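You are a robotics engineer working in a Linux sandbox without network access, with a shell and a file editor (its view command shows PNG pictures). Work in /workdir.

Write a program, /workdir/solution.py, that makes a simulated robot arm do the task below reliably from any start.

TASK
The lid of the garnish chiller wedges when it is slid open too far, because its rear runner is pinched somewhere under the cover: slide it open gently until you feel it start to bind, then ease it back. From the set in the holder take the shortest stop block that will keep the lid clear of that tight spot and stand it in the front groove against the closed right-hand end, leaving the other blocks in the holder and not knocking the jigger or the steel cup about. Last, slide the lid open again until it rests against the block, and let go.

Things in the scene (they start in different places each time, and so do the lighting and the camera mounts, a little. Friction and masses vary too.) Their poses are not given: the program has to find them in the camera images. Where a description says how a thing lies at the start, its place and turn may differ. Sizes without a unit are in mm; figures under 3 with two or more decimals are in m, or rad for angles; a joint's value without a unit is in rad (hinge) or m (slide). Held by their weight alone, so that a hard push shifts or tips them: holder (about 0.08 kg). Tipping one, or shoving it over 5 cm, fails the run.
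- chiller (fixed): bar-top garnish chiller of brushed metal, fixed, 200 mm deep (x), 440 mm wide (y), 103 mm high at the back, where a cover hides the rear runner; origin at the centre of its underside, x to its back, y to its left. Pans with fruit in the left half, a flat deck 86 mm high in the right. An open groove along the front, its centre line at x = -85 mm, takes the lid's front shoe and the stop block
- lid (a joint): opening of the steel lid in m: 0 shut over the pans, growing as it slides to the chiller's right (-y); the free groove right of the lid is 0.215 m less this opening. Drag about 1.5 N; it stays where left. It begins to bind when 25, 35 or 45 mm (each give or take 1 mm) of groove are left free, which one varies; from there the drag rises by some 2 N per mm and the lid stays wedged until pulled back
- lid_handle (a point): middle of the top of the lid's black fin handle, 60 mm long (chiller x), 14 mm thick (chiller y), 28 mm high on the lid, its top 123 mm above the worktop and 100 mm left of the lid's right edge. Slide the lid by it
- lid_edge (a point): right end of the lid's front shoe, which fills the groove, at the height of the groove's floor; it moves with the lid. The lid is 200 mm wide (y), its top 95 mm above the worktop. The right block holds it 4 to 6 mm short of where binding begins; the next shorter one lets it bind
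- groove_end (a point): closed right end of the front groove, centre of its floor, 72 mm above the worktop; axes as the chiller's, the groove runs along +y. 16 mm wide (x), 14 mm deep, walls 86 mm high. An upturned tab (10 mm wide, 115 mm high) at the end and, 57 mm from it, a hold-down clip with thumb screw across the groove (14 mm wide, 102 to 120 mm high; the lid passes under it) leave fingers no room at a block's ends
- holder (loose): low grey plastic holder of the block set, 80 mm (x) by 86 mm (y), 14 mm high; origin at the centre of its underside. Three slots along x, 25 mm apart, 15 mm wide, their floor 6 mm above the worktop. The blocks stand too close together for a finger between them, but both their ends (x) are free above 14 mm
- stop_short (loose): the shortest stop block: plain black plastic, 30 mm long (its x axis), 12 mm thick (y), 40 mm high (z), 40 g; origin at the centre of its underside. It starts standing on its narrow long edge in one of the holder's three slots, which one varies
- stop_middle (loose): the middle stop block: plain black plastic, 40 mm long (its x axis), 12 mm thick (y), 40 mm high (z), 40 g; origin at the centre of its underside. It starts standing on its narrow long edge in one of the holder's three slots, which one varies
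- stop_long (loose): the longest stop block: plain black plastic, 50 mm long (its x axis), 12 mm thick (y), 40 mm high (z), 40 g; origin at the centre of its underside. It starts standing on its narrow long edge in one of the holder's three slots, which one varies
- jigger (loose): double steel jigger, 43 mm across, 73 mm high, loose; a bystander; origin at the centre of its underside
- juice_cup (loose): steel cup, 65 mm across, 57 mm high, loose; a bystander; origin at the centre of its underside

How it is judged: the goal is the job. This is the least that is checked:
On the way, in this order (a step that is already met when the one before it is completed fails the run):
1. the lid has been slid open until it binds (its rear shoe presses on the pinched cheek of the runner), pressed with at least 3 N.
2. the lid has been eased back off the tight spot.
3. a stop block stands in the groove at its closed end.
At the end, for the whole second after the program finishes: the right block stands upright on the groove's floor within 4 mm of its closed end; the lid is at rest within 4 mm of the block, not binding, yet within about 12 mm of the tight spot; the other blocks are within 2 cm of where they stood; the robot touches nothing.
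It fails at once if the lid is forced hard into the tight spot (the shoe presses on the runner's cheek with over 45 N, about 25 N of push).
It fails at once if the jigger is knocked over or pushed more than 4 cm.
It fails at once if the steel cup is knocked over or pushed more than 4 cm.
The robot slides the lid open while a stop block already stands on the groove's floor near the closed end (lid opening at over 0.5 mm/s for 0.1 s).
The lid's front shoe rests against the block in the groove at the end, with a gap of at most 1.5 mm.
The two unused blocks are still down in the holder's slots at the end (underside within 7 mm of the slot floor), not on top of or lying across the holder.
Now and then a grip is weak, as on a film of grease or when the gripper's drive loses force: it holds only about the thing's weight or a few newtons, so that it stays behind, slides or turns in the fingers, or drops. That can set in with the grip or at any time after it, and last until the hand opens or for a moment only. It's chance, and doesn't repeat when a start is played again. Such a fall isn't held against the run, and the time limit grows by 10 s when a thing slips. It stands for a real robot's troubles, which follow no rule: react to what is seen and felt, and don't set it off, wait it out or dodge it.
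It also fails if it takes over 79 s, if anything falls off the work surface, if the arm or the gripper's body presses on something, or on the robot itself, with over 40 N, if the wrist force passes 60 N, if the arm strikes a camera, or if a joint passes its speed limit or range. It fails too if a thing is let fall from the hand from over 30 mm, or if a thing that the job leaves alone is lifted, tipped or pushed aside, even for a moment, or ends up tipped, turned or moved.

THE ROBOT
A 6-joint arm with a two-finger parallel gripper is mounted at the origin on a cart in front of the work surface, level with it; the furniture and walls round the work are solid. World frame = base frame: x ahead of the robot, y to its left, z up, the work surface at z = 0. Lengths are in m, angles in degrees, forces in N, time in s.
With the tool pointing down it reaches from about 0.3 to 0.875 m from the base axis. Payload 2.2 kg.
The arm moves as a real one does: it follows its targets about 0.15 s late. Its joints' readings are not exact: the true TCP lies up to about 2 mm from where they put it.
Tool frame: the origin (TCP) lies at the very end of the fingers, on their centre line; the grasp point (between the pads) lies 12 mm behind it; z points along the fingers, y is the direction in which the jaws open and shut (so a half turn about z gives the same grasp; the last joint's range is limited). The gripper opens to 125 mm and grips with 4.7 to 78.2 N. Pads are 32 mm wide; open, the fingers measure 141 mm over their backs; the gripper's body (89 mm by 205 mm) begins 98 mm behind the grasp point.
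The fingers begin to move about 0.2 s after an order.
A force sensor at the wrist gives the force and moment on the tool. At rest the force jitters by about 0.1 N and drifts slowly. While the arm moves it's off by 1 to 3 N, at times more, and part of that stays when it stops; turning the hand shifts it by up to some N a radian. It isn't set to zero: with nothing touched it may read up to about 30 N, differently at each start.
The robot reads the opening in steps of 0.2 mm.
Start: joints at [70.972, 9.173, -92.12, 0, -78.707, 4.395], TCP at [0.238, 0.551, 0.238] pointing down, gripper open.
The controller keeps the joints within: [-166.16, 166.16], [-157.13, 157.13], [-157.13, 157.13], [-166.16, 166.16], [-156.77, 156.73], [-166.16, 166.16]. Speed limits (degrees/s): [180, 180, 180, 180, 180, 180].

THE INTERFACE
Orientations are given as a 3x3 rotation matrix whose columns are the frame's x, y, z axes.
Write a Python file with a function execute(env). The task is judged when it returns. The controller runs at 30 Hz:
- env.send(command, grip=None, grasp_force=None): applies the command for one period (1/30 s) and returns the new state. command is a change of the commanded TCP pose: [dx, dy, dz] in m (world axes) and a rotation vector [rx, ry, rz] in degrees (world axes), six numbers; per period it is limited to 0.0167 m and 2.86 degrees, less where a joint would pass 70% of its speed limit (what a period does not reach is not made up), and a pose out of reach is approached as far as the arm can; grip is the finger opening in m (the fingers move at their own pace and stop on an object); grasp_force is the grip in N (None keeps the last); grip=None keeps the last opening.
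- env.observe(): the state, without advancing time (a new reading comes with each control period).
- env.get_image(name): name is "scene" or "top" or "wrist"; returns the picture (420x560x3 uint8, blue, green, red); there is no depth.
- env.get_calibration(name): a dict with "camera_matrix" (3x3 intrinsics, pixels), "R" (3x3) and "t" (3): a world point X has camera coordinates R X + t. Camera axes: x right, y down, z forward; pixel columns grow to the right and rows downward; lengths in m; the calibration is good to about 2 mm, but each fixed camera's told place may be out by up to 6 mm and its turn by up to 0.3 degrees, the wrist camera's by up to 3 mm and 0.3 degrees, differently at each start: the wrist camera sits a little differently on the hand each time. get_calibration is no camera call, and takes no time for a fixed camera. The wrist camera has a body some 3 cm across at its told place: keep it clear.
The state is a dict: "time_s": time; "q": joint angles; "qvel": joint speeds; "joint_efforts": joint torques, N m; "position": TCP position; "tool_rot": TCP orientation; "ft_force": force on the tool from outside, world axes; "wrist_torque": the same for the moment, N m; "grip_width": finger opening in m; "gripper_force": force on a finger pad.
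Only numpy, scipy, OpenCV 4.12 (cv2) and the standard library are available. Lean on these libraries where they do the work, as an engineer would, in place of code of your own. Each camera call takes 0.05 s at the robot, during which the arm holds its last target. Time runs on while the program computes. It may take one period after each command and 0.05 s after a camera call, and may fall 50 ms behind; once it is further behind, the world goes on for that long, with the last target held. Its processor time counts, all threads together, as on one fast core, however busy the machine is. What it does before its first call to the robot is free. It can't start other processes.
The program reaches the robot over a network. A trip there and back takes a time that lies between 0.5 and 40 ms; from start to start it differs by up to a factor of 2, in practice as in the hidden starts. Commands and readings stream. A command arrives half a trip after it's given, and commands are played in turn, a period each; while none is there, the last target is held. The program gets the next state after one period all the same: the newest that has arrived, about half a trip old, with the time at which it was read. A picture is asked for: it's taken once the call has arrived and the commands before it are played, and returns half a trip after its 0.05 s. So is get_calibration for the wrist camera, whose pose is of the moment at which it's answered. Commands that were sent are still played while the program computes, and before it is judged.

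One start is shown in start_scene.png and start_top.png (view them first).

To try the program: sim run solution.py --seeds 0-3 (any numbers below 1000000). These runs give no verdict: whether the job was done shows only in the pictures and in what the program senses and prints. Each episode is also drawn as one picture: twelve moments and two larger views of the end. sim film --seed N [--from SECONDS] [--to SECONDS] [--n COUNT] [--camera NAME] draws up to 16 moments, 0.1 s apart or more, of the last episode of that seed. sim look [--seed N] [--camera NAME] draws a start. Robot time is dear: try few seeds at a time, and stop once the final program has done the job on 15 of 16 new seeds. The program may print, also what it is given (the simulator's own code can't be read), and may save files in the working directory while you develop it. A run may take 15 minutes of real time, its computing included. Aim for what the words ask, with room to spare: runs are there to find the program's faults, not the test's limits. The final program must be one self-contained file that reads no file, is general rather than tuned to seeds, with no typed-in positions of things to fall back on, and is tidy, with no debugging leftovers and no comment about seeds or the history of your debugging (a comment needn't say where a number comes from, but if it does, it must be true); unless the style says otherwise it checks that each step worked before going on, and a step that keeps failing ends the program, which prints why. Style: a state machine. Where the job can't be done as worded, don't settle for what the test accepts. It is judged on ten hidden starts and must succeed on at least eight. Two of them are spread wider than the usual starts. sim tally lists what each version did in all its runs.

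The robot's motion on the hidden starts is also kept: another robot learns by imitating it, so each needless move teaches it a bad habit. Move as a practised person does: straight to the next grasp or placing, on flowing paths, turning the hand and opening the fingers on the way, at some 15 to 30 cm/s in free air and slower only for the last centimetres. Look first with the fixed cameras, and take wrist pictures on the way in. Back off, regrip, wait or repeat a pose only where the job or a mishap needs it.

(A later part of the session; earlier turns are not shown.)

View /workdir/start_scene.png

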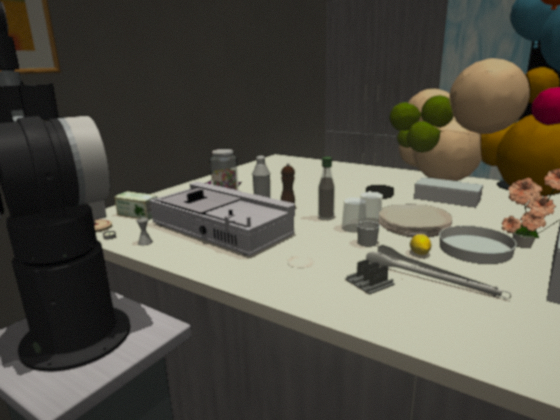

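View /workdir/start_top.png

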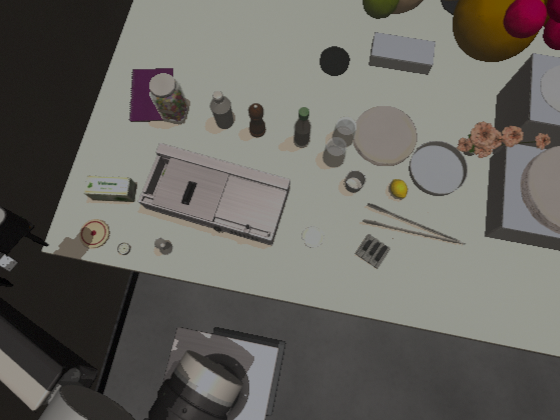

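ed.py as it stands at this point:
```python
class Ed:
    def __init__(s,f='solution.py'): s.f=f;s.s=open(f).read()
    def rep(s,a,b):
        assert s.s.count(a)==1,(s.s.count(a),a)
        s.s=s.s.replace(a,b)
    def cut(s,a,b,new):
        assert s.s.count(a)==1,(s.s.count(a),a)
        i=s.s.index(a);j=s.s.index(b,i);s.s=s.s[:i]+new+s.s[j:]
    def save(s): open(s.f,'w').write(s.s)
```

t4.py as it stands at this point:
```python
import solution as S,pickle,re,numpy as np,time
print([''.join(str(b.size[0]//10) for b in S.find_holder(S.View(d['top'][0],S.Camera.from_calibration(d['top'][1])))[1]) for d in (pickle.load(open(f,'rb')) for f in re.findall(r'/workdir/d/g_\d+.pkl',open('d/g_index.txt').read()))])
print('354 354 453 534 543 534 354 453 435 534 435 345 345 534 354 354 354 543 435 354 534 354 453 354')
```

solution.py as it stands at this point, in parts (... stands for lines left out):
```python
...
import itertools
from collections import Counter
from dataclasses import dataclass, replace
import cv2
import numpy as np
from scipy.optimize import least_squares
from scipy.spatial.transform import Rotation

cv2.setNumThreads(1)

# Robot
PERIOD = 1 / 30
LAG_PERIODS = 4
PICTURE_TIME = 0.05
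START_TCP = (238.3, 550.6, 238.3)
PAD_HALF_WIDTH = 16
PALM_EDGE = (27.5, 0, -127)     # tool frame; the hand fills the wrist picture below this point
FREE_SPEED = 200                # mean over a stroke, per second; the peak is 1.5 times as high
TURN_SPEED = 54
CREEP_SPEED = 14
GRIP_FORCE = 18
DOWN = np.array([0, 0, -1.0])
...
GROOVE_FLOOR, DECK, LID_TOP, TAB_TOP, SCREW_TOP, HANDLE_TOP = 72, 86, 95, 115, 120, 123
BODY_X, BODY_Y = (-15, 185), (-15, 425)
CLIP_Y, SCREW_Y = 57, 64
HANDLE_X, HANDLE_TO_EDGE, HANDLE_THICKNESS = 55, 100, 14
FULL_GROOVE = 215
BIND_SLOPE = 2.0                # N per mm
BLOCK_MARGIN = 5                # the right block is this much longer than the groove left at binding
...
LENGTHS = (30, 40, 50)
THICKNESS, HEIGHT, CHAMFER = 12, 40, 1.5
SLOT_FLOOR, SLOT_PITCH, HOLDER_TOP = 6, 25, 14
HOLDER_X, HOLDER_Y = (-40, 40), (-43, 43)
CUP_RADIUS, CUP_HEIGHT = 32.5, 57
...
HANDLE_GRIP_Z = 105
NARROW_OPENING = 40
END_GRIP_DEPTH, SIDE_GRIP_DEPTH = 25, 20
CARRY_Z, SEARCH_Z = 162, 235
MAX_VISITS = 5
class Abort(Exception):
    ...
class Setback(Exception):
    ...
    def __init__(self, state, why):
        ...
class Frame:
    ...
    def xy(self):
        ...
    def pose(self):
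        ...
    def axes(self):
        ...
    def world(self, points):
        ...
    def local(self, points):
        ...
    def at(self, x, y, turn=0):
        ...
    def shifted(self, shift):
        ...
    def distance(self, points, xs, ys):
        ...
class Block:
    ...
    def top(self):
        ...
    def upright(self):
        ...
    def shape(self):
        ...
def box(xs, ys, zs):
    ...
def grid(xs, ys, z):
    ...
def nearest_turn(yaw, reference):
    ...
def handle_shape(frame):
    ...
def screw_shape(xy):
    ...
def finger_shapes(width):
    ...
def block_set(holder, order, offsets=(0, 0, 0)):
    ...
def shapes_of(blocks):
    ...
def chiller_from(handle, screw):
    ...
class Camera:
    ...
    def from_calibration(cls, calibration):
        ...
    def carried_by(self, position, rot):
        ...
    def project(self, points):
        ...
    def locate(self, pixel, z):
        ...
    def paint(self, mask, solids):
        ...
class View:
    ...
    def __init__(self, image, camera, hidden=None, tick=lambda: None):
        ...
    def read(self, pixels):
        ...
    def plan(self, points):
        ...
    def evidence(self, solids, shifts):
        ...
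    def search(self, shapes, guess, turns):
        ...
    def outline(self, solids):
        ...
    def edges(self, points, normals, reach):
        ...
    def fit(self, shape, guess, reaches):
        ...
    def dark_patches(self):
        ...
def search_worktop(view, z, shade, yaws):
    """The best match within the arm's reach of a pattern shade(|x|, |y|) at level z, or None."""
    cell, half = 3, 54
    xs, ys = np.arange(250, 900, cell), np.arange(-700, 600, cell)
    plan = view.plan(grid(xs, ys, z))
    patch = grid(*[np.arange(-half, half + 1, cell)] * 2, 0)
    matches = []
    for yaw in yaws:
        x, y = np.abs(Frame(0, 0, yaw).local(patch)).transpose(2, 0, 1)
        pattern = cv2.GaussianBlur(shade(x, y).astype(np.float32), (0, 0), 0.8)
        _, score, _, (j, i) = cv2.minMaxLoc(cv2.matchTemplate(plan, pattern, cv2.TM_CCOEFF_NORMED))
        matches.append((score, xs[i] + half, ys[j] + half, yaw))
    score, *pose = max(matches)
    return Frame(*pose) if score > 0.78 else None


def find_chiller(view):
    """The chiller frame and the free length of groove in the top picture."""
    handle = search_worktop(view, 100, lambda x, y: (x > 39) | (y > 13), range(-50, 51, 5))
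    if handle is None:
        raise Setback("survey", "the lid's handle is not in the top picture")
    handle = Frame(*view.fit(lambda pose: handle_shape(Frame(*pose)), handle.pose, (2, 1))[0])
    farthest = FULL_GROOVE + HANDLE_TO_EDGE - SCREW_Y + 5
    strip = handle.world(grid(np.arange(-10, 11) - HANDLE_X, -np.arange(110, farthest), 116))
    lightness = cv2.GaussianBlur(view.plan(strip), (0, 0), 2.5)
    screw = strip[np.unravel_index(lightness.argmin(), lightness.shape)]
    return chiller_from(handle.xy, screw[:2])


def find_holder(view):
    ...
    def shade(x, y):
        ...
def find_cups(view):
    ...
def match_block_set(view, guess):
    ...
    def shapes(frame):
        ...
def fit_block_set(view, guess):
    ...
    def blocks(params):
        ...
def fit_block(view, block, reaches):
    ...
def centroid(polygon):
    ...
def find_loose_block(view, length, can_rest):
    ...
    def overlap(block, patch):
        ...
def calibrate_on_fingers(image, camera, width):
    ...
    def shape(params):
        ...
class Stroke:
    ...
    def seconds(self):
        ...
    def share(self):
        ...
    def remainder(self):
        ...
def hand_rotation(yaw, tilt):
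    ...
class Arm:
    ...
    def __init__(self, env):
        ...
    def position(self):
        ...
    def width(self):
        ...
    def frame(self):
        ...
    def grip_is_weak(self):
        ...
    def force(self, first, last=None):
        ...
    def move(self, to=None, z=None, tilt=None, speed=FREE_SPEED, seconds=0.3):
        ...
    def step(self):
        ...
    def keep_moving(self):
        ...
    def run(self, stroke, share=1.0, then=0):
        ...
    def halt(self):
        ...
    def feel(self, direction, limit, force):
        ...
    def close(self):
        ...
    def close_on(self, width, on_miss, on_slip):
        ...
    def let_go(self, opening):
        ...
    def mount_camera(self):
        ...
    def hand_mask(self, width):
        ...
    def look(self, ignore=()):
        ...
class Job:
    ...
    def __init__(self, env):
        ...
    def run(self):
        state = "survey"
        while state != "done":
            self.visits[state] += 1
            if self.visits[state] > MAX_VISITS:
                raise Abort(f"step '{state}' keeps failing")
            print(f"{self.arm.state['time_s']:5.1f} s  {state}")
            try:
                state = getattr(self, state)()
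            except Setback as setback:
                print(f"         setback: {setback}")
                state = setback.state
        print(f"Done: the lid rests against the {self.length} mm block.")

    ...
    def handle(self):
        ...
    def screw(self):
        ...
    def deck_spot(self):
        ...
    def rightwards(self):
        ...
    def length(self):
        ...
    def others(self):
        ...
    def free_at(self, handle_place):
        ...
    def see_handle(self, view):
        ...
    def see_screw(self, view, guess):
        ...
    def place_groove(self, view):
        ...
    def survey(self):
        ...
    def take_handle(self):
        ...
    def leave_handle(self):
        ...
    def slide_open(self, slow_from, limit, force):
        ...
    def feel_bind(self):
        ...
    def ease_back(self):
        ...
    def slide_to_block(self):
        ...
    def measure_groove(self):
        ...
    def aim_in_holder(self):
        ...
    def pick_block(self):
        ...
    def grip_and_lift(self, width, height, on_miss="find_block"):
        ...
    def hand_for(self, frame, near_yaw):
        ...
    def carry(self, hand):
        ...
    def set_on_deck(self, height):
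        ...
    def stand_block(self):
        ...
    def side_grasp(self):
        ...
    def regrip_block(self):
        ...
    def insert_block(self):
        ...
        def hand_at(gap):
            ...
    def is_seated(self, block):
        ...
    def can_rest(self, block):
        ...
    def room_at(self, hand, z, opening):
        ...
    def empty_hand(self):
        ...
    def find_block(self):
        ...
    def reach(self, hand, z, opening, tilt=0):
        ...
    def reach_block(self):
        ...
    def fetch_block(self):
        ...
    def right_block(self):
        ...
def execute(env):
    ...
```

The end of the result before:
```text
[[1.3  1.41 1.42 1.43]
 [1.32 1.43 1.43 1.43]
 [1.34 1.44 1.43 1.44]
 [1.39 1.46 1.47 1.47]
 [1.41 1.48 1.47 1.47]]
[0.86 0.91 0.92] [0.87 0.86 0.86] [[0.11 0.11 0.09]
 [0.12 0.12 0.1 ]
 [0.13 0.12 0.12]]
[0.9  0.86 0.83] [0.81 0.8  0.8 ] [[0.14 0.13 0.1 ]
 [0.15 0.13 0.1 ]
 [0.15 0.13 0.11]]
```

```bash
cd /workdir; python3 - <<'E'
from ed import Ed
e=Ed()
e.cut("    strip = handle.world(","    return chiller_from(handle.xy, screw[:2])",'''    across, along = np.arange(-10, 11) - HANDLE_X, -np.arange(110, farthest)
    strip, deck = (handle.world(grid(across + back, along, SCREW_TOP - 4)) for back in (0, 15))
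    light, behind = (cv2.GaussianBlur(view.plan(points), (0, 0), 2.5) + 1 for points in (strip, deck))
    # The screw is the darkest spot over the groove; a shadow would darken what lies behind it too.
    screw = strip[np.unravel_index(np.argmin(light / np.sqrt(behind)), light.shape)]
''')
e.rep("score > 0.78","score > 0.75")
e.rep('''print(f"Done: the lid rests against the {self.length} mm block.")''','''print(f"Done: the lid rests against the {self.length} mm block, {self.free:.1f} mm from the groove's end.")''')
e.save()
E
python3 t4.py | head -1; sed -n '/^class Job/,$p' solution.py; awk 'length>120' solution.py
```

```text
['354', '354', '453', '534', '543', '534', '354', '453', '435', '534', '435', '345', '345', '534', '354', '354', '354', '543', '435', '354', '345', '354', '453', '354']
class Job:
    """The state machine. Each state checks its own result and returns the next state's name.

    survey > take_handle > feel_bind > ease_back > pick_block > stand_block > regrip_block
    > insert_block > take_handle > slide_to_block. The other states follow a mishap.
    """

    def __init__(self, env):
        self.env = env
        self.arm = Arm(env)
        self.chiller = self.holder = None
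        self.free = None            # length of groove right of the lid
        self.bind_at = None         # that length where the lid begins to bind
        self.lid_step = "feel_bind"
        self.block_set = None       # the three blocks, slot by slot
        self.block = None
        self.grasp = self.grip_height = None
        self.cups, self.blocked = [], []
        self.lost_at = None
        self.visits = Counter()

    def run(self):
        state = "survey"
        while state != "done":
            self.visits[state] += 1
            if self.visits[state] > MAX_VISITS:
                raise Abort(f"step '{state}' keeps failing")
            print(f"{self.arm.state['time_s']:5.1f} s  {state}")
            try:
                state = getattr(self, state)()
            except Setback as setback:
                print(f"         setback: {setback}")
                state = setback.state
        print(f"Done: the lid rests against the {self.length} mm block, {self.free:.1f} mm from the groove's end.")

    # -- what is known of the scene

    @property
    def handle(self):
        return self.chiller.at(HANDLE_X, self.free + HANDLE_TO_EDGE)

    @property
    def screw(self):
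        return self.chiller.world([0, SCREW_Y])

    @property
    def deck_spot(self):
        """A place on the deck with room all round for the fingers."""
        return self.chiller.at(HANDLE_X + 10, 20)

    @property
    def rightwards(self):
        return np.r_[-self.chiller.axes[1], 0]

    @property
    def length(self):
        """Of the shortest block that keeps the lid off the tight spot."""
        return min(LENGTHS, key=lambda length: abs(length - BLOCK_MARGIN - self.bind_at))

    @property
    def others(self):
        return [block for block in self.block_set if block.size[0] != self.length]

    def free_at(self, handle_place):
        return self.chiller.local(handle_place)[1] - HANDLE_TO_EDGE

    def see_handle(self, view):
        guess = view.search(lambda frame: [handle_shape(frame)], self.handle, (-2, 0, 2))
        pose, share = view.fit(lambda pose: handle_shape(Frame(*pose)), guess.pose, (4, 2))
        return Frame(*pose) if share > 0.6 else None

    def see_screw(self, view, guess):
        place, share = view.fit(screw_shape, guess, (10, 4, 2))
        return place if share > 0.6 else None

    def place_groove(self, view):
        """Tie the chiller frame to the thumb screw, which stands on the groove's centre line."""
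        screw = self.see_screw(view, self.screw)
        if screw is not None:
            handle = self.handle
            self.chiller = self.chiller.shifted(screw - self.screw)
            self.free = self.free_at(handle.xy)

    # -- the lid

    def survey(self):
        view = View(self.env.get_image("top"), Camera.from_calibration(self.env.get_calibration("top")))
        self.chiller, self.free = find_chiller(view)
        self.holder, self.block_set = find_holder(view)
        self.cups = find_cups(view)
        self.arm.mount_camera()
        return "take_handle"

    def take_handle(self):
        arm = self.arm
        first_time = self.visits["feel_bind"] == 0
        arm.opening = NARROW_OPENING
        across = arm.move(self.handle)
        arm.run(across, 0.5)
        arm.move(z=HANDLE_TOP + 9, seconds=across.seconds / 2 + 0.5)
        arm.run(across, 1.0 if first_time else 0.8, then=2)
        handle = self.see_handle(arm.look())
        if handle is None:
            raise Setback("leave_handle", "the handle is not where it should be")
        if first_time:
            self.chiller = handle.at(-HANDLE_X, -self.free - HANDLE_TO_EDGE)
        self.free = self.free_at(handle.xy)
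        arm.move(self.handle, seconds=0.35)
        arm.move(z=HANDLE_GRIP_Z, seconds=0.6)
        if arm.feel(DOWN, 0, 6):
            raise Setback("leave_handle", "a finger has met the top of the handle")
        arm.close_on(HANDLE_THICKNESS, "leave_handle", "leave_handle")
        return self.lid_step

    def leave_handle(self):
        """After a slip or a miss: open and rise, to take the handle afresh."""
        arm = self.arm
        arm.halt()
        self.free = self.free_at(arm.let_go(NARROW_OPENING + 20))
        arm.run(arm.move(z=CARRY_Z, seconds=0.6))
        return "take_handle"

    def slide_open(self, slow_from, limit, force):
        """Slide the lid open, creeping from `slow_from` to `limit` of free groove, until resisted."""
        if self.free > slow_from:
            self.arm.move(self.chiller.at(HANDLE_X, slow_from + HANDLE_TO_EDGE), speed=85, seconds=0.5)
        rise = self.arm.feel(self.rightwards, min(self.free, slow_from) - limit, force)
        self.free = self.free_at(self.arm.position)
        return rise

    def feel_bind(self):
        rise = self.slide_open(max(LENGTHS) + 5, min(LENGTHS) - 20, 4.5)
        if not rise:
            raise Abort("the lid does not bind anywhere")
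        self.bind_at = self.free + rise / BIND_SLOPE
        if self.bind_at > max(LENGTHS) + 2:
            raise Setback("feel_bind", "the lid dragged before the tight spot")
        print(f"         the lid binds with {self.bind_at:.1f} mm of groove free")
        self.lid_step = "ease_back"
        return "ease_back"

    def ease_back(self):
        arm = self.arm
        arm.run(arm.move(self.chiller.at(HANDLE_X, self.bind_at + 27 + HANDLE_TO_EDGE), seconds=0.8))
        self.free = self.free_at(arm.let_go(NARROW_OPENING))
        if self.free < self.bind_at + 18:
            raise Setback("leave_handle", "the lid has not come back")
        self.lid_step = "slide_to_block"
        if self.block is not None:
            return "find_block"
        return "pick_block" if abs(self.length - BLOCK_MARGIN - self.bind_at) < 2.7 else "measure_groove"

    def slide_to_block(self):
        arm = self.arm
        rise = self.slide_open(self.length + 6, self.length - 7, 4)
        if not rise or self.free < self.length - 3:
            self.lid_step = "ease_back"
            raise Setback("ease_back", "the lid has not met the block")
        if self.free > self.length + 2.5:
            raise Setback("slide_to_block", "the lid has stopped short of the block")
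        arm.let_go(NARROW_OPENING)
        arm.run(arm.move(z=CARRY_Z, seconds=0.7), then=LAG_PERIODS)
        return "done"

    # -- the block

    def measure_groove(self):
        """The binding place lies between two blocks' places: measure from handle to screw more finely."""
        arm = self.arm
        arm.run(arm.move(z=CARRY_Z + 15, seconds=0.7), 0.45)
        arm.run(arm.move(self.handle.at(-30, -20), seconds=0.45), then=2)
        view = arm.look()
        handle = self.see_handle(view)
        screw = handle and self.see_screw(view, self.screw + handle.xy - self.handle.xy)
        if screw is None:
            raise Setback("measure_groove", "the handle and the thumb screw are not both in view")
        self.chiller, free = chiller_from(handle.xy, screw)
        self.free, self.bind_at = free, self.bind_at + free - self.free
        print(f"         the lid binds with {self.bind_at:.1f} mm of groove free")
        return "pick_block"

    def aim_in_holder(self):
        """Choose the right block. Returns the hand's frame for its ends, clear of its neighbours."""
        slot = [block.size[0] for block in self.block_set].index(self.length)
        self.block = self.block_set[slot]
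        hand = self.block.frame.at(0, 4 * (slot - 1), 90)
        return replace(hand, yaw=nearest_turn(hand.yaw, self.chiller.yaw - 10))

    def pick_block(self):
        arm = self.arm
        arm.run(arm.move(z=CARRY_Z, seconds=0.6), 0.45)
        across = arm.move(self.aim_in_holder())
        arm.opening = self.length + 22
        arm.run(across, 0.7)
        arm.move(z=self.block.top + 25, seconds=0.3 * across.seconds + 0.75)
        arm.run(across, then=3)
        holder, blocks, share = fit_block_set(arm.look(), self.holder)
        if share < 0.55:
            raise Setback("pick_block", "the blocks are not clear in the wrist picture")
        self.cups = [cup + holder.xy - self.holder.xy for cup in self.cups]
        self.holder, self.block_set = holder, blocks
        arm.run(arm.move(self.aim_in_holder(), seconds=0.4), 0.6)
        arm.move(z=self.block.top - END_GRIP_DEPTH, seconds=0.9)
        if arm.feel(DOWN, 0, 5):
            raise Setback("pick_block", "a finger has met the top of a block")
        self.grip_and_lift(self.length, 32, on_miss="pick_block")
        return "stand_block"

    def grip_and_lift(self, width, height, on_miss="find_block"):
        """Grip the block and begin to lift it gently; if the grip feels weak, set it back and regrip."""
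        arm = self.arm
        for _ in range(MAX_VISITS):
            arm.close_on(width, on_miss, "empty_hand")
            low, self.grip_height = arm.goal[2], arm.position[2] - self.block.bottom
            self.grasp = self.block.frame.local(arm.position), arm.goal[3] - self.block.frame.yaw
            rise = arm.move(z=low + height, speed=42, seconds=0.4)
            while rise.share < 0.65 and not arm.grip_is_weak:
                arm.step()
            if not arm.grip_is_weak:
                return
            print("         the grip is weak: setting the block back")
            arm.halt()
            arm.move(z=low)
            arm.feel(DOWN, 0, 4)
            arm.let_go(width + 12)
        raise Abort("the grip stays weak")

    def hand_for(self, frame, near_yaw):
        """The hand's frame that brings the held block to `frame`, or to that turned by half a turn."""
        offset, turn = self.grasp
        return replace(frame, yaw=nearest_turn(frame.yaw, near_yaw - turn)).at(*offset, turn)

    def carry(self, hand):
        """Lift the held block over everything on the chiller and bring it most of the way to `hand`."""
        arm = self.arm
        rise = arm.move(z=HANDLE_TOP + 15 + self.grip_height, seconds=0.6)
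        arm.run(rise, 0.45)
        arm.run(arm.move(hand, seconds=0.8), 0.75)

    def set_on_deck(self, height):
        """Lower the block, which hangs `height` below the finger tips, until it meets the deck."""
        arm, rest = self.arm, DECK + height
        arm.move(z=rest + 4, seconds=0.9)
        if arm.feel(DOWN, 9, 3.5) and arm.goal[2] > rest + 6:
            # Either the block has slid down in the fingers or the reading was false: make sure.
            arm.run(arm.move(seconds=0.15))
            arm.feel(DOWN, arm.goal[2] - rest + 5, 3.5)
        arm.let_go(arm.width + 20)

    def stand_block(self):
        spot = self.chiller.at(HANDLE_X, CLIP_Y / 2 if self.length == max(LENGTHS) else self.length / 2 + 4, 90)
        self.carry(self.hand_for(spot, self.chiller.yaw))
        self.set_on_deck(self.grip_height)
        self.block = replace(self.block, frame=spot, bottom=DECK)
        return "regrip_block"

    def side_grasp(self):
        """The hand's frame for the block's sides, far enough along it to clear the groove's tab."""
        frame = self.block.frame
        frame = replace(frame, yaw=nearest_turn(frame.yaw, self.chiller.yaw + 30))
        return frame.at(max(0, PAD_HALF_WIDTH + 3 - self.length / 2), 0)

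    def regrip_block(self):
        """Turn the open hand round the standing block, and take it by its sides."""
        arm = self.arm
        turn = arm.move(self.side_grasp(), self.block.top - SIDE_GRIP_DEPTH)
        arm.run(turn, 0.7)
        arm.opening = NARROW_OPENING
        arm.run(turn)
        view = arm.look()
        self.block, share = fit_block(view, self.block, (7, 3, 2))
        if share < 0.6:
            raise Setback("find_block", "the block is not standing where it was put")
        self.place_groove(view)
        arm.move(self.side_grasp(), seconds=0.2)
        self.grip_and_lift(THICKNESS, 8)
        return "insert_block"

    def insert_block(self):
        arm = self.arm
        gap = min(3.0, (CLIP_Y - self.length) / 2)

        def hand_at(gap):
            return self.hand_for(self.chiller.at(0, gap + self.length / 2, 90), self.chiller.yaw + 90)

        ends = self.chiller.local(self.block.shape()[0])[:, 1]
        in_line = abs(arm.goal[3] - hand_at(gap).yaw) < 8 and 0 < ends.min() and ends.max() < CLIP_Y
        if in_line and self.block.bottom >= GROOVE_FLOOR:
            across = arm.move(hand_at(gap), seconds=0.75)
        else:
            self.carry(hand_at(gap))
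            across = arm.strokes[-1]
        arm.run(across, then=2)
        self.place_groove(arm.look())

        # Hang the block in the groove, slide it to the closed end, and only then set it down.
        arm.move(hand_at(gap), seconds=0.2)
        arm.move(z=GROOVE_FLOOR + self.grip_height + 3, speed=50, seconds=0.7)
        if arm.feel(DOWN, 0, 3.5):
            arm.run(arm.move(z=arm.goal[2] + 4), then=LAG_PERIODS)
        arm.feel(self.rightwards, gap + 5, 2)
        arm.move(arm.frame.shifted(1.2 * self.chiller.axes[1]), seconds=0.2)
        arm.feel(DOWN, arm.goal[2] - GROOVE_FLOOR - self.grip_height + 5, 5.5)
        arm.let_go(NARROW_OPENING)

        rise = arm.move(z=CARRY_Z - 10, seconds=0.7)
        arm.run(rise, 0.13)
        seated = Block(self.chiller.at(0, self.length / 2, 90), self.block.size, GROOVE_FLOOR)
        self.block, share = fit_block(arm.look(), seated, (6, 3, 2))
        if share < 0.5 or not self.is_seated(self.block):
            raise Setback("find_block", "the block is not standing at the groove's end")
        arm.run(rise, 0.55)
        return "take_handle"

    def is_seated(self, block):
        x, y = self.chiller.local(block.frame.xy)
        return block.upright and block.bottom == GROOVE_FLOOR and abs(x) < 4 and -4 < y - self.length / 2 < 2.5

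    # -- a block that has slipped or fallen

    def can_rest(self, block):
        """Whether there is a surface at this block's place and level."""
        xy = block.frame.xy
        x, y = self.chiller.local(xy)
        chiller, holder = self.chiller.distance(xy, BODY_X, BODY_Y), self.holder.distance(xy, HOLDER_X, HOLDER_Y)
        flat = block.size[2] == THICKNESS
        return {0: chiller > 0 and holder > -5,
                SLOT_FLOOR: holder < 0 and not flat,
                HOLDER_TOP: holder < 5,
                SLOT_FLOOR + HEIGHT: holder < 0 and flat,
                GROOVE_FLOOR: abs(x) < 4 and 0 < y < self.free and not flat,
                DECK: chiller < 3 and y < self.free + 3 and (abs(x) > 4 or flat),
                LID_TOP: chiller < 3 and y > self.free - 15}[block.bottom]

    def room_at(self, hand, z, opening):
        """How far the open fingers and the gripper's body stay from what is known to stand about."""
        if any(abs(nearest_turn(hand.yaw, tried.yaw) - tried.yaw) < 20 and np.linalg.norm(hand.xy - tried.xy) < 5
               for tried in self.blocked):
            return -50
        sides = np.outer((-1, 1), (opening / 2, opening / 2 + 10)).ravel()
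        fingers = grid(np.linspace(-PAD_HALF_WIDTH, PAD_HALF_WIDTH, 7), sides, z)
        body = grid(np.linspace(-45, 45, 9), np.linspace(-102, 102, 19), z + 110)
        points = hand.world(np.r_[fingers.reshape(-1, 3), body.reshape(-1, 3)])
        things = [(self.chiller, BODY_X, BODY_Y, DECK),
                  (self.chiller, BODY_X, (self.free, self.free + 2 * HANDLE_TO_EDGE), LID_TOP),
                  (self.chiller, (-5, 5), (-6, 0), TAB_TOP),
                  (self.chiller, (-19, 8), (CLIP_Y, CLIP_Y + 14), SCREW_TOP),
                  (self.handle, (-30, 30), (-7, 7), HANDLE_TOP),
                  (self.holder, HOLDER_X, HOLDER_Y, HOLDER_TOP)]
        things += [(block.frame, (-block.size[0] / 2, block.size[0] / 2), (-6, 6), block.top) for block in self.others]
        gaps = [frame.distance(points[points[:, 2] < top], xs, ys) for frame, xs, ys, top in things]
        gaps += [np.linalg.norm(points[points[:, 2] < CUP_HEIGHT, :2] - cup, axis=1) - CUP_RADIUS for cup in self.cups]
        return np.concatenate(gaps).min(initial=12)

    def empty_hand(self):
        """The grip has changed. If the block is still between the fingers, put it on the deck."""
        arm = self.arm
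        self.lost_at = arm.position[:2]
        arm.halt()
        arm.close()
        if arm.width > THICKNESS - 2:
            arm.run(arm.move(z=CARRY_Z + 10, seconds=0.6), 0.7)
            arm.run(arm.move(replace(self.deck_spot, yaw=arm.frame.yaw)), then=LAG_PERIODS)
            arm.move(z=DECK + 3, speed=25)
            arm.feel(DOWN, 0, 3.5)
            self.lost_at = self.deck_spot.xy
        arm.let_go(arm.width + 12)
        return "find_block"

    def find_block(self):
        """Look for the block from above, and choose what to do with it."""
        arm = self.arm
        places = [self.block.frame.xy if self.lost_at is None else self.lost_at,
                  self.chiller.world([30, -70]), self.chiller.world([-80, 30]), self.holder.xy]
        self.lost_at = None
        arm.run(arm.move(z=SEARCH_Z, seconds=0.9), 0.6)
        arm.opening = 120
        knob = self.chiller.world(box((-30, -15), (150, 184), (15, 55)))
        known = handle_shape(self.handle) + screw_shape(self.screw) + shapes_of(self.others) + [knob]
        sightings = []
        for place in places:
            arm.run(arm.move(Frame(*place, arm.frame.yaw).at(-15, 0), tilt=0, seconds=0.5), then=LAG_PERIODS)
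            sightings.append(find_loose_block(arm.look(ignore=known), self.length, self.can_rest))
            if sightings[-1][1] > 0.82:
                break
        block, score = max(sightings, key=lambda sighting: sighting[1])
        if score < 0.6:
            raise Abort("the block is nowhere to be seen")
        self.block = block
        if self.is_seated(block):
            return "take_handle"
        if block.upright and block.bottom == SLOT_FLOOR:
            return "pick_block"
        if block.upright and self.room_at(self.side_grasp(), block.top - SIDE_GRIP_DEPTH, NARROW_OPENING) > 1:
            return "reach_block"
        return "fetch_block"

    def reach(self, hand, z, opening, tilt=0):
        """Bring the open hand down to a grasp from above; a grasp that is blocked is remembered."""
        arm = self.arm
        arm.opening = opening
        across = arm.move(hand, tilt=tilt, seconds=0.6)
        arm.run(across, 0.7)
        arm.run(arm.move(z=max(z + 35, HANDLE_TOP + 12), seconds=0.3 * across.seconds + 0.3), 0.7)
        arm.move(z=z, speed=60, seconds=0.8)
        if arm.feel(DOWN, 0, 3) and arm.position[2] > z + 4:
            self.blocked.append(hand)
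            raise Setback("find_block", "a finger has met something on the way down")

    def reach_block(self):
        self.reach(self.side_grasp(), self.block.top - SIDE_GRIP_DEPTH, NARROW_OPENING)
        return "regrip_block"

    def fetch_block(self):
        """Take the block to the deck by whichever grasp has most room."""
        block = self.block
        z = max(block.bottom + 2.5, block.top - SIDE_GRIP_DEPTH)
        grasps = []
        for (turn, width), offset in itertools.product(((90, block.size[0]), (0, block.size[1])), (0, -8, 8)):
            hand = block.frame.at(0, 0, turn).at(offset, 0)
            hand.yaw = nearest_turn(hand.yaw, self.chiller.yaw - 30)
            grasps.append((self.room_at(hand, z, width + 12) - abs(offset) / 4, hand, width))
        room, hand, width = max(grasps, key=lambda grasp: grasp[0])
        if room < -25:
            raise Abort("there is no room for the fingers where the block lies")
        self.reach(hand, z, width + 12)
        self.grip_and_lift(width, 15)
        if block.upright:
            return "insert_block" if width == THICKNESS else "stand_block"
        self.carry(self.hand_for(self.deck_spot, self.chiller.yaw - 45))
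        self.set_on_deck(self.grip_height)
        self.block = replace(block, frame=self.deck_spot, bottom=DECK)
        return "right_block"

    def right_block(self):
        """Stand a fallen block up: grip it with the hand leaning one way, set it down leaning the other."""
        arm = self.arm
        width, _, height = self.block.size
        arm.run(arm.move(z=self.block.top + 30, seconds=0.6), then=LAG_PERIODS)
        self.block, share = fit_block(arm.look(), self.block, (12, 5, 2))
        if share < 0.6:
            raise Setback("find_block", "the block is not lying where it was put")

        # The pads' lowest corner goes to the half of the block that will be uppermost.
        corner = PAD_HALF_WIDTH * np.sqrt(0.5)
        ahead, above = corner - 10, max(1.5, height - 22) + corner
        hand = self.block.frame.at(0, -ahead, -90)
        self.reach(hand, DECK + above, width + 16, tilt=-45)
        self.grip_and_lift(width, 15)
        arm.run(arm.move(z=DECK + 50, seconds=0.6), 0.6)
        stand = self.deck_spot
        arm.run(arm.move(stand.at(0, height / 2 - above, -90), tilt=45), 0.9)
        self.set_on_deck(HEIGHT / 2 - ahead)
        arm.run(arm.move(z=CARRY_Z, seconds=0.7), 0.7)
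        self.block = Block(stand.at(0, 0, 90 if width == THICKNESS else 0), (self.length, THICKNESS, HEIGHT), DECK)
        return "reach_block"


def execute(env):
    try:
        Job(env).run()
    except Abort as reason:
        print(f"Stopped: {reason}")
```

```bash
cd /workdir; python3 - <<'E'
from ed import Ed
e=Ed()
e.rep("START_TCP = (238.3, 550.6, 238.3)","START_TCP = (238.3, 550.6, 238.3)   # the controller's first target; the arm sags from it until it moves")
e.cut("        self.lid_step = \"feel_bind\"\n","        self.visits = Counter()",'''        self.lid_step = "feel_bind"  # what to do once the handle is held
        self.block_set = None       # the three blocks as seen in the holder, slot by slot
        self.block = None           # the chosen block, where it last rested
        self.grasp = None           # the hand's place and turn in the held block's frame
        self.grip_height = None     # of the finger tips over the held block's underside
        self.cups = []
        self.blocked = []           # grasps at which a finger met something
        self.lost_at = None
'''.replace('"feel_bind"  #','"feel_bind"     #').replace("None       #","None           #").replace("block = None           #","block = None               #").replace("grasp = None           #","grasp = None               #").replace("height = None     #","height = None         #").replace("[]           #","[]               #"))
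e.rep("self.free = None            #","self.free = None                #")
e.rep("self.bind_at = None         #","self.bind_at = None             #")
e.cut('        """Lift the held block over everything',"    def set_on_deck",'''        """Lift the held block over everything on the chiller; returns the stroke to `hand`, mostly played."""
        arm = self.arm
        rise = arm.move(z=HANDLE_TOP + 15 + self.grip_height, seconds=0.6)
        arm.run(rise, 0.45 if self.block.bottom == SLOT_FLOOR else 0.7)     # a fallen block may lie by a wall
        across = arm.move(hand, seconds=0.8)
        arm.run(across, 0.75)
        return across

''')
e.cut("        def hand_at(gap):","        arm.run(across, then=2)\n        self.place_groove",'''        def hand():
            return self.hand_for(self.chiller.at(0, gap + self.length / 2, 90), self.chiller.yaw + 90)

        # A block in line with the gap between tab and clip goes straight through it.
        ends = self.chiller.local(self.block.shape()[0])[:, 1]
        in_line = abs(arm.frame.yaw - hand().yaw) < 8 and 0 < ends.min() and ends.max() < CLIP_Y
        across = arm.move(hand(), seconds=0.75) if in_line and self.block.bottom >= GROOVE_FLOOR else self.carry(hand())
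''')
e.rep("arm.move(hand_at(gap), seconds=0.2)","arm.move(hand(), seconds=0.2)")
e.save()
E
awk 'length>120' solution.py; sed -n '/def __init__(self, env):/,+16p' solution.py | tail -18; sim run solution.py --seeds 200-207 | tee d/fin1.txt | grep -v -E '^ +[0-9.]+ s  (survey|take_handle|feel_bind|ease_back|pick_block|stand_block|regrip_block|insert_block|slide_to_block)$|printed'
```

```text
    @property
    def __init__(self, env):
        self.env = env
        self.arm = Arm(env)
        self.chiller = self.holder = None
        self.free = None                # length of groove right of the lid
        self.bind_at = None             # that length where the lid begins to bind
        self.lid_step = "feel_bind"     # what to do once the handle is held
        self.block_set = None           # the three blocks as seen in the holder, slot by slot
        self.block = None               # the chosen block, where it last rested
        self.grasp = None               # the hand's place and turn in the held block's frame
        self.grip_height = None         # of the finger tips over the held block's underside
        self.cups = []
        self.blocked = []               # grasps at which a finger met something
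        self.lost_at = None
        self.visits = Counter()

    def run(self):
seed 200: ran (28.53 s, 0.12 s of it while the program computed)
  peaks (forces smoothed over 0.04 s; joint_speed as a share of its limit): {'wrist_N': 11.3, 'joint_speed': 0.53}
             the lid binds with 35.0 mm of groove free
             the grip is weak: setting the block back
    Done: the lid rests against the 40 mm block, 40.5 mm from the groove's end.
seed 201: ran (28.77 s, 0.24 s of it while the program computed)
  peaks (forces smoothed over 0.04 s; joint_speed as a share of its limit): {'wrist_N': 11.13, 'joint_speed': 0.52}
             the lid binds with 44.5 mm of groove free
             the grip is weak: setting the block back
    Done: the lid rests against the 50 mm block, 50.4 mm from the groove's end.
seed 202: ran (29.12 s, 0.15 s of it while the program computed)
  peaks (forces smoothed over 0.04 s; joint_speed as a share of its limit): {'wrist_N': 11.79, 'joint_speed': 0.51}
             the lid binds with 37.1 mm of groove free
    Done: the lid rests against the 40 mm block, 40.3 mm from the groove's end.
seed 203: ran (28.92 s, 0.2 s of it while the program computed)
  peaks (forces smoothed over 0.04 s; joint_speed as a share of its limit): {'wrist_N': 11.23, 'joint_speed': 0.51}
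             the lid binds with 26.9 mm of groove free
    Done: the lid rests against the 30 mm block, 30.4 mm from the groove's end.
seed 204: ran (26.82 s, 0.1 s of it while the program computed)
  peaks (forces smoothed over 0.04 s; joint_speed as a share of its limit): {'wrist_N': 15.7, 'joint_speed': 0.52}
             the lid binds with 44.2 mm of groove free
    Done: the lid rests against the 50 mm block, 50.4 mm from the groove's end.
seed 205: ran (28.01 s, 0.08 s of it while the program computed)
  peaks (forces smoothed over 0.04 s; joint_speed as a share of its limit): {'wrist_N': 14.14, 'joint_speed': 0.52}
             the lid binds with 25.0 mm of groove free
    Done: the lid rests against the 30 mm block, 30.3 mm from the groove's end.
seed 206: ran (26.15 s, 0.09 s of it while the program computed)
  peaks (forces smoothed over 0.04 s; joint_speed as a share of its limit): {'wrist_N': 15.54, 'joint_speed': 0.53}
             the lid binds with 47.2 mm of groove free
    Done: the lid rests against the 50 mm block, 50.4 mm from the groove's end.
seed 207: ran (30.22 s, 0.17 s of it while the program computed)
  peaks (forces smoothed over 0.04 s; joint_speed as a share of its limit): {'wrist_N': 13.24, 'joint_speed': 0.52}
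             the lid binds with 27.9 mm of groove free
      8.5 s  measure_groove
             setback: the handle and the thumb screw are not both in view
      9.4 s  measure_groove
             the lid binds with 26.3 mm of groove free
    Done: the lid rests against the 30 mm block, 30.7 mm from the groove's end.
seed 200 drawn, picture: /workdir/pics/film_109_200.png
seed 201 drawn, picture: /workdir/pics/film_109_201.png
seed 202 drawn, picture: /workdir/pics/film_109_202.png
seed 203 drawn, picture: /workdir/pics/film_109_203.png
seed 204 drawn, picture: /workdir/pics/film_109_204.png
seed 205 drawn, picture: /workdir/pics/film_109_205.png
seed 206 drawn, picture: /workdir/pics/film_109_206.png
seed 207 drawn, picture: /workdir/pics/film_109_207.png
8 run
```

```bash
cd /workdir; python3 - <<'E'
from ed import Ed
e=Ed()
e.rep("arm.move(z=CARRY_Z + 15, seconds=0.7), 0.45)","arm.move(z=CARRY_Z + 25, seconds=0.7), 0.4)")
e.rep("arm.move(self.handle.at(-30, -20), seconds=0.45), then=2)","arm.move(self.handle.at(-45, -15), seconds=0.45), then=3)")
e.save()
E
G='^ +[0-9.]+ s  (survey|take_handle|feel_bind|ease_back|pick_block|stand_block|regrip_block|insert_block|slide_to_block)$|printed|drawn'
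sim run solution.py --seeds 207 | grep -v -E "$G"; sim run solution.py --seeds 300-315 | tee d/fin2.txt | grep -v -E "$G"
python3 - <<'E'
import re,cv2,numpy as np
fs=re.findall(r'/workdir/pics/\S+png',open('d/fin2.txt').read());o=[]
for f in fs:
    im=cv2.imread(f);a=im[925:1055,400:600];b=im[800:1030,780:1100]
    t=np.hstack([cv2.resize(a,(354,230)),b]);cv2.putText(t,f[-7:-4],(5,20),0,.7,(0,0,255),2);o.append(t)
while len(o)%3:o.append(o[0]*0)
cv2.imwrite('m.png',np.vstack([np.hstack(o[i:i+3]) for i in range(0,len(o),3)]))
E
```

View /workdir/m.png

```text
seed 207: ran (29.25 s, 0.12 s of it while the program computed)
  peaks (forces smoothed over 0.04 s; joint_speed as a share of its limit): {'wrist_N': 15.42, 'joint_speed': 0.52}
             the lid binds with 27.9 mm of groove free
      8.4 s  measure_groove
             the lid binds with 26.0 mm of groove free
    Done: the lid rests against the 30 mm block, 30.4 mm from the groove's end.
1 run
seed 300: ran (28.05 s, 0.22 s of it while the program computed)
  peaks (forces smoothed over 0.04 s; joint_speed as a share of its limit): {'wrist_N': 10.68, 'joint_speed': 0.54}
             the lid binds with 35.2 mm of groove free
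    Done: the lid rests against the 40 mm block, 40.3 mm from the groove's end.
seed 301: ran (27.55 s, 0.12 s of it while the program computed)
  peaks (forces smoothed over 0.04 s; joint_speed as a share of its limit): {'wrist_N': 11.82, 'joint_speed': 0.51}
             the lid binds with 47.3 mm of groove free
    Done: the lid rests against the 50 mm block, 50.1 mm from the groove's end.
seed 302: ran (28.37 s, 0.1 s of it while the program computed)
  peaks (forces smoothed over 0.04 s; joint_speed as a share of its limit): {'wrist_N': 10.85, 'joint_speed': 0.52}
             the lid binds with 24.5 mm of groove free
    Done: the lid rests against the 30 mm block, 30.4 mm from the groove's end.
seed 303: ran (31.27 s, 0.12 s of it while the program computed)
  peaks (forces smoothed over 0.04 s; joint_speed as a share of its limit): {'wrist_N': 14.52, 'joint_speed': 0.57}
             the lid binds with 48.8 mm of groove free
      7.3 s  measure_groove
             the lid binds with 46.3 mm of groove free
             the grip is weak: setting the block back
    Done: the lid rests against the 50 mm block, 50.3 mm from the groove's end.
seed 304: ran (26.28 s, 0.19 s of it while the program computed)
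  peaks (forces smoothed over 0.04 s; joint_speed as a share of its limit): {'wrist_N': 11.71, 'joint_speed': 0.6}
             the lid binds with 46.5 mm of groove free
    Done: the lid rests against the 50 mm block, 50.3 mm from the groove's end.
seed 305: ran (28.32 s, 0.12 s of it while the program computed)
  peaks (forces smoothed over 0.04 s; joint_speed as a share of its limit): {'wrist_N': 14.87, 'joint_speed': 0.52}
             the lid binds with 36.1 mm of groove free
    Done: the lid rests against the 40 mm block, 40.4 mm from the groove's end.
seed 306: ran (26.1 s, 0.21 s of it while the program computed)
  peaks (forces smoothed over 0.04 s; joint_speed as a share of its limit): {'wrist_N': 12.96, 'joint_speed': 0.54}
             the lid binds with 45.6 mm of groove free
    Done: the lid rests against the 50 mm block, 50.2 mm from the groove's end.
seed 307: ran (27.9 s, 0.17 s of it while the program computed)
  peaks (forces smoothed over 0.04 s; joint_speed as a share of its limit): {'wrist_N': 15.14, 'joint_speed': 0.53}
             the lid binds with 45.0 mm of groove free
    Done: the lid rests against the 50 mm block, 50.3 mm from the groove's end.
seed 308: ran (26.99 s, 0.16 s of it while the program computed)
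  peaks (forces smoothed over 0.04 s; joint_speed as a share of its limit): {'wrist_N': 11.07, 'joint_speed': 0.52}
             the lid binds with 46.6 mm of groove free
    Done: the lid rests against the 50 mm block, 50.4 mm from the groove's end.
seed 309: ran (35.58 s, 0.31 s of it while the program computed)
  peaks (forces smoothed over 0.04 s; joint_speed as a share of its limit): {'wrist_N': 15.76, 'joint_speed': 0.51}
             the lid binds with 25.1 mm of groove free
             setback: the block is not standing at the groove's end
     21.7 s  find_block
     22.9 s  reach_block
    Done: the lid rests against the 30 mm block, 30.3 mm from the groove's end.
seed 310: ran (31.71 s, 0.21 s of it while the program computed)
  peaks (forces smoothed over 0.04 s; joint_speed as a share of its limit): {'wrist_N': 22.23, 'joint_speed': 0.52}
             the lid binds with 27.0 mm of groove free
             setback: a finger has met the top of a block
    Done: the lid rests against the 30 mm block, 30.6 mm from the groove's end.
seed 311: ran (27.32 s, 0.12 s of it while the program computed)
  peaks (forces smoothed over 0.04 s; joint_speed as a share of its limit): {'wrist_N': 14.6, 'joint_speed': 0.57}
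             the lid binds with 45.8 mm of groove free
    Done: the lid rests against the 50 mm block, 50.3 mm from the groove's end.
seed 312: ran (27.48 s, 0.18 s of it while the program computed)
  peaks (forces smoothed over 0.04 s; joint_speed as a share of its limit): {'wrist_N': 13.69, 'joint_speed': 0.53}
             the lid binds with 45.6 mm of groove free
    Done: the lid rests against the 50 mm block, 50.3 mm from the groove's end.
seed 313: ran (28.14 s, 0.09 s of it while the program computed)
  peaks (forces smoothed over 0.04 s; joint_speed as a share of its limit): {'wrist_N': 13.09, 'joint_speed': 0.51}
             the lid binds with 24.5 mm of groove free
    Done: the lid rests against the 30 mm block, 30.4 mm from the groove's end.
seed 314: ran (29.32 s, 0.22 s of it while the program computed)
  peaks (forces smoothed over 0.04 s; joint_speed as a share of its limit): {'wrist_N': 14.41, 'joint_speed': 0.51}
             the lid binds with 24.5 mm of groove free
    Done: the lid rests against the 30 mm block, 30.3 mm from the groove's end.
seed 315: ran (27.6 s, 0.18 s of it while the program computed)
  peaks (forces smoothed over 0.04 s; joint_speed as a share of its limit): {'wrist_N': 15.14, 'joint_speed': 0.54}
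             the lid binds with 48.1 mm of groove free
      6.9 s  measure_groove
             the lid binds with 46.1 mm of groove free
    Done: the lid rests against the 50 mm block, 50.3 mm from the groove's end.
16 run
```

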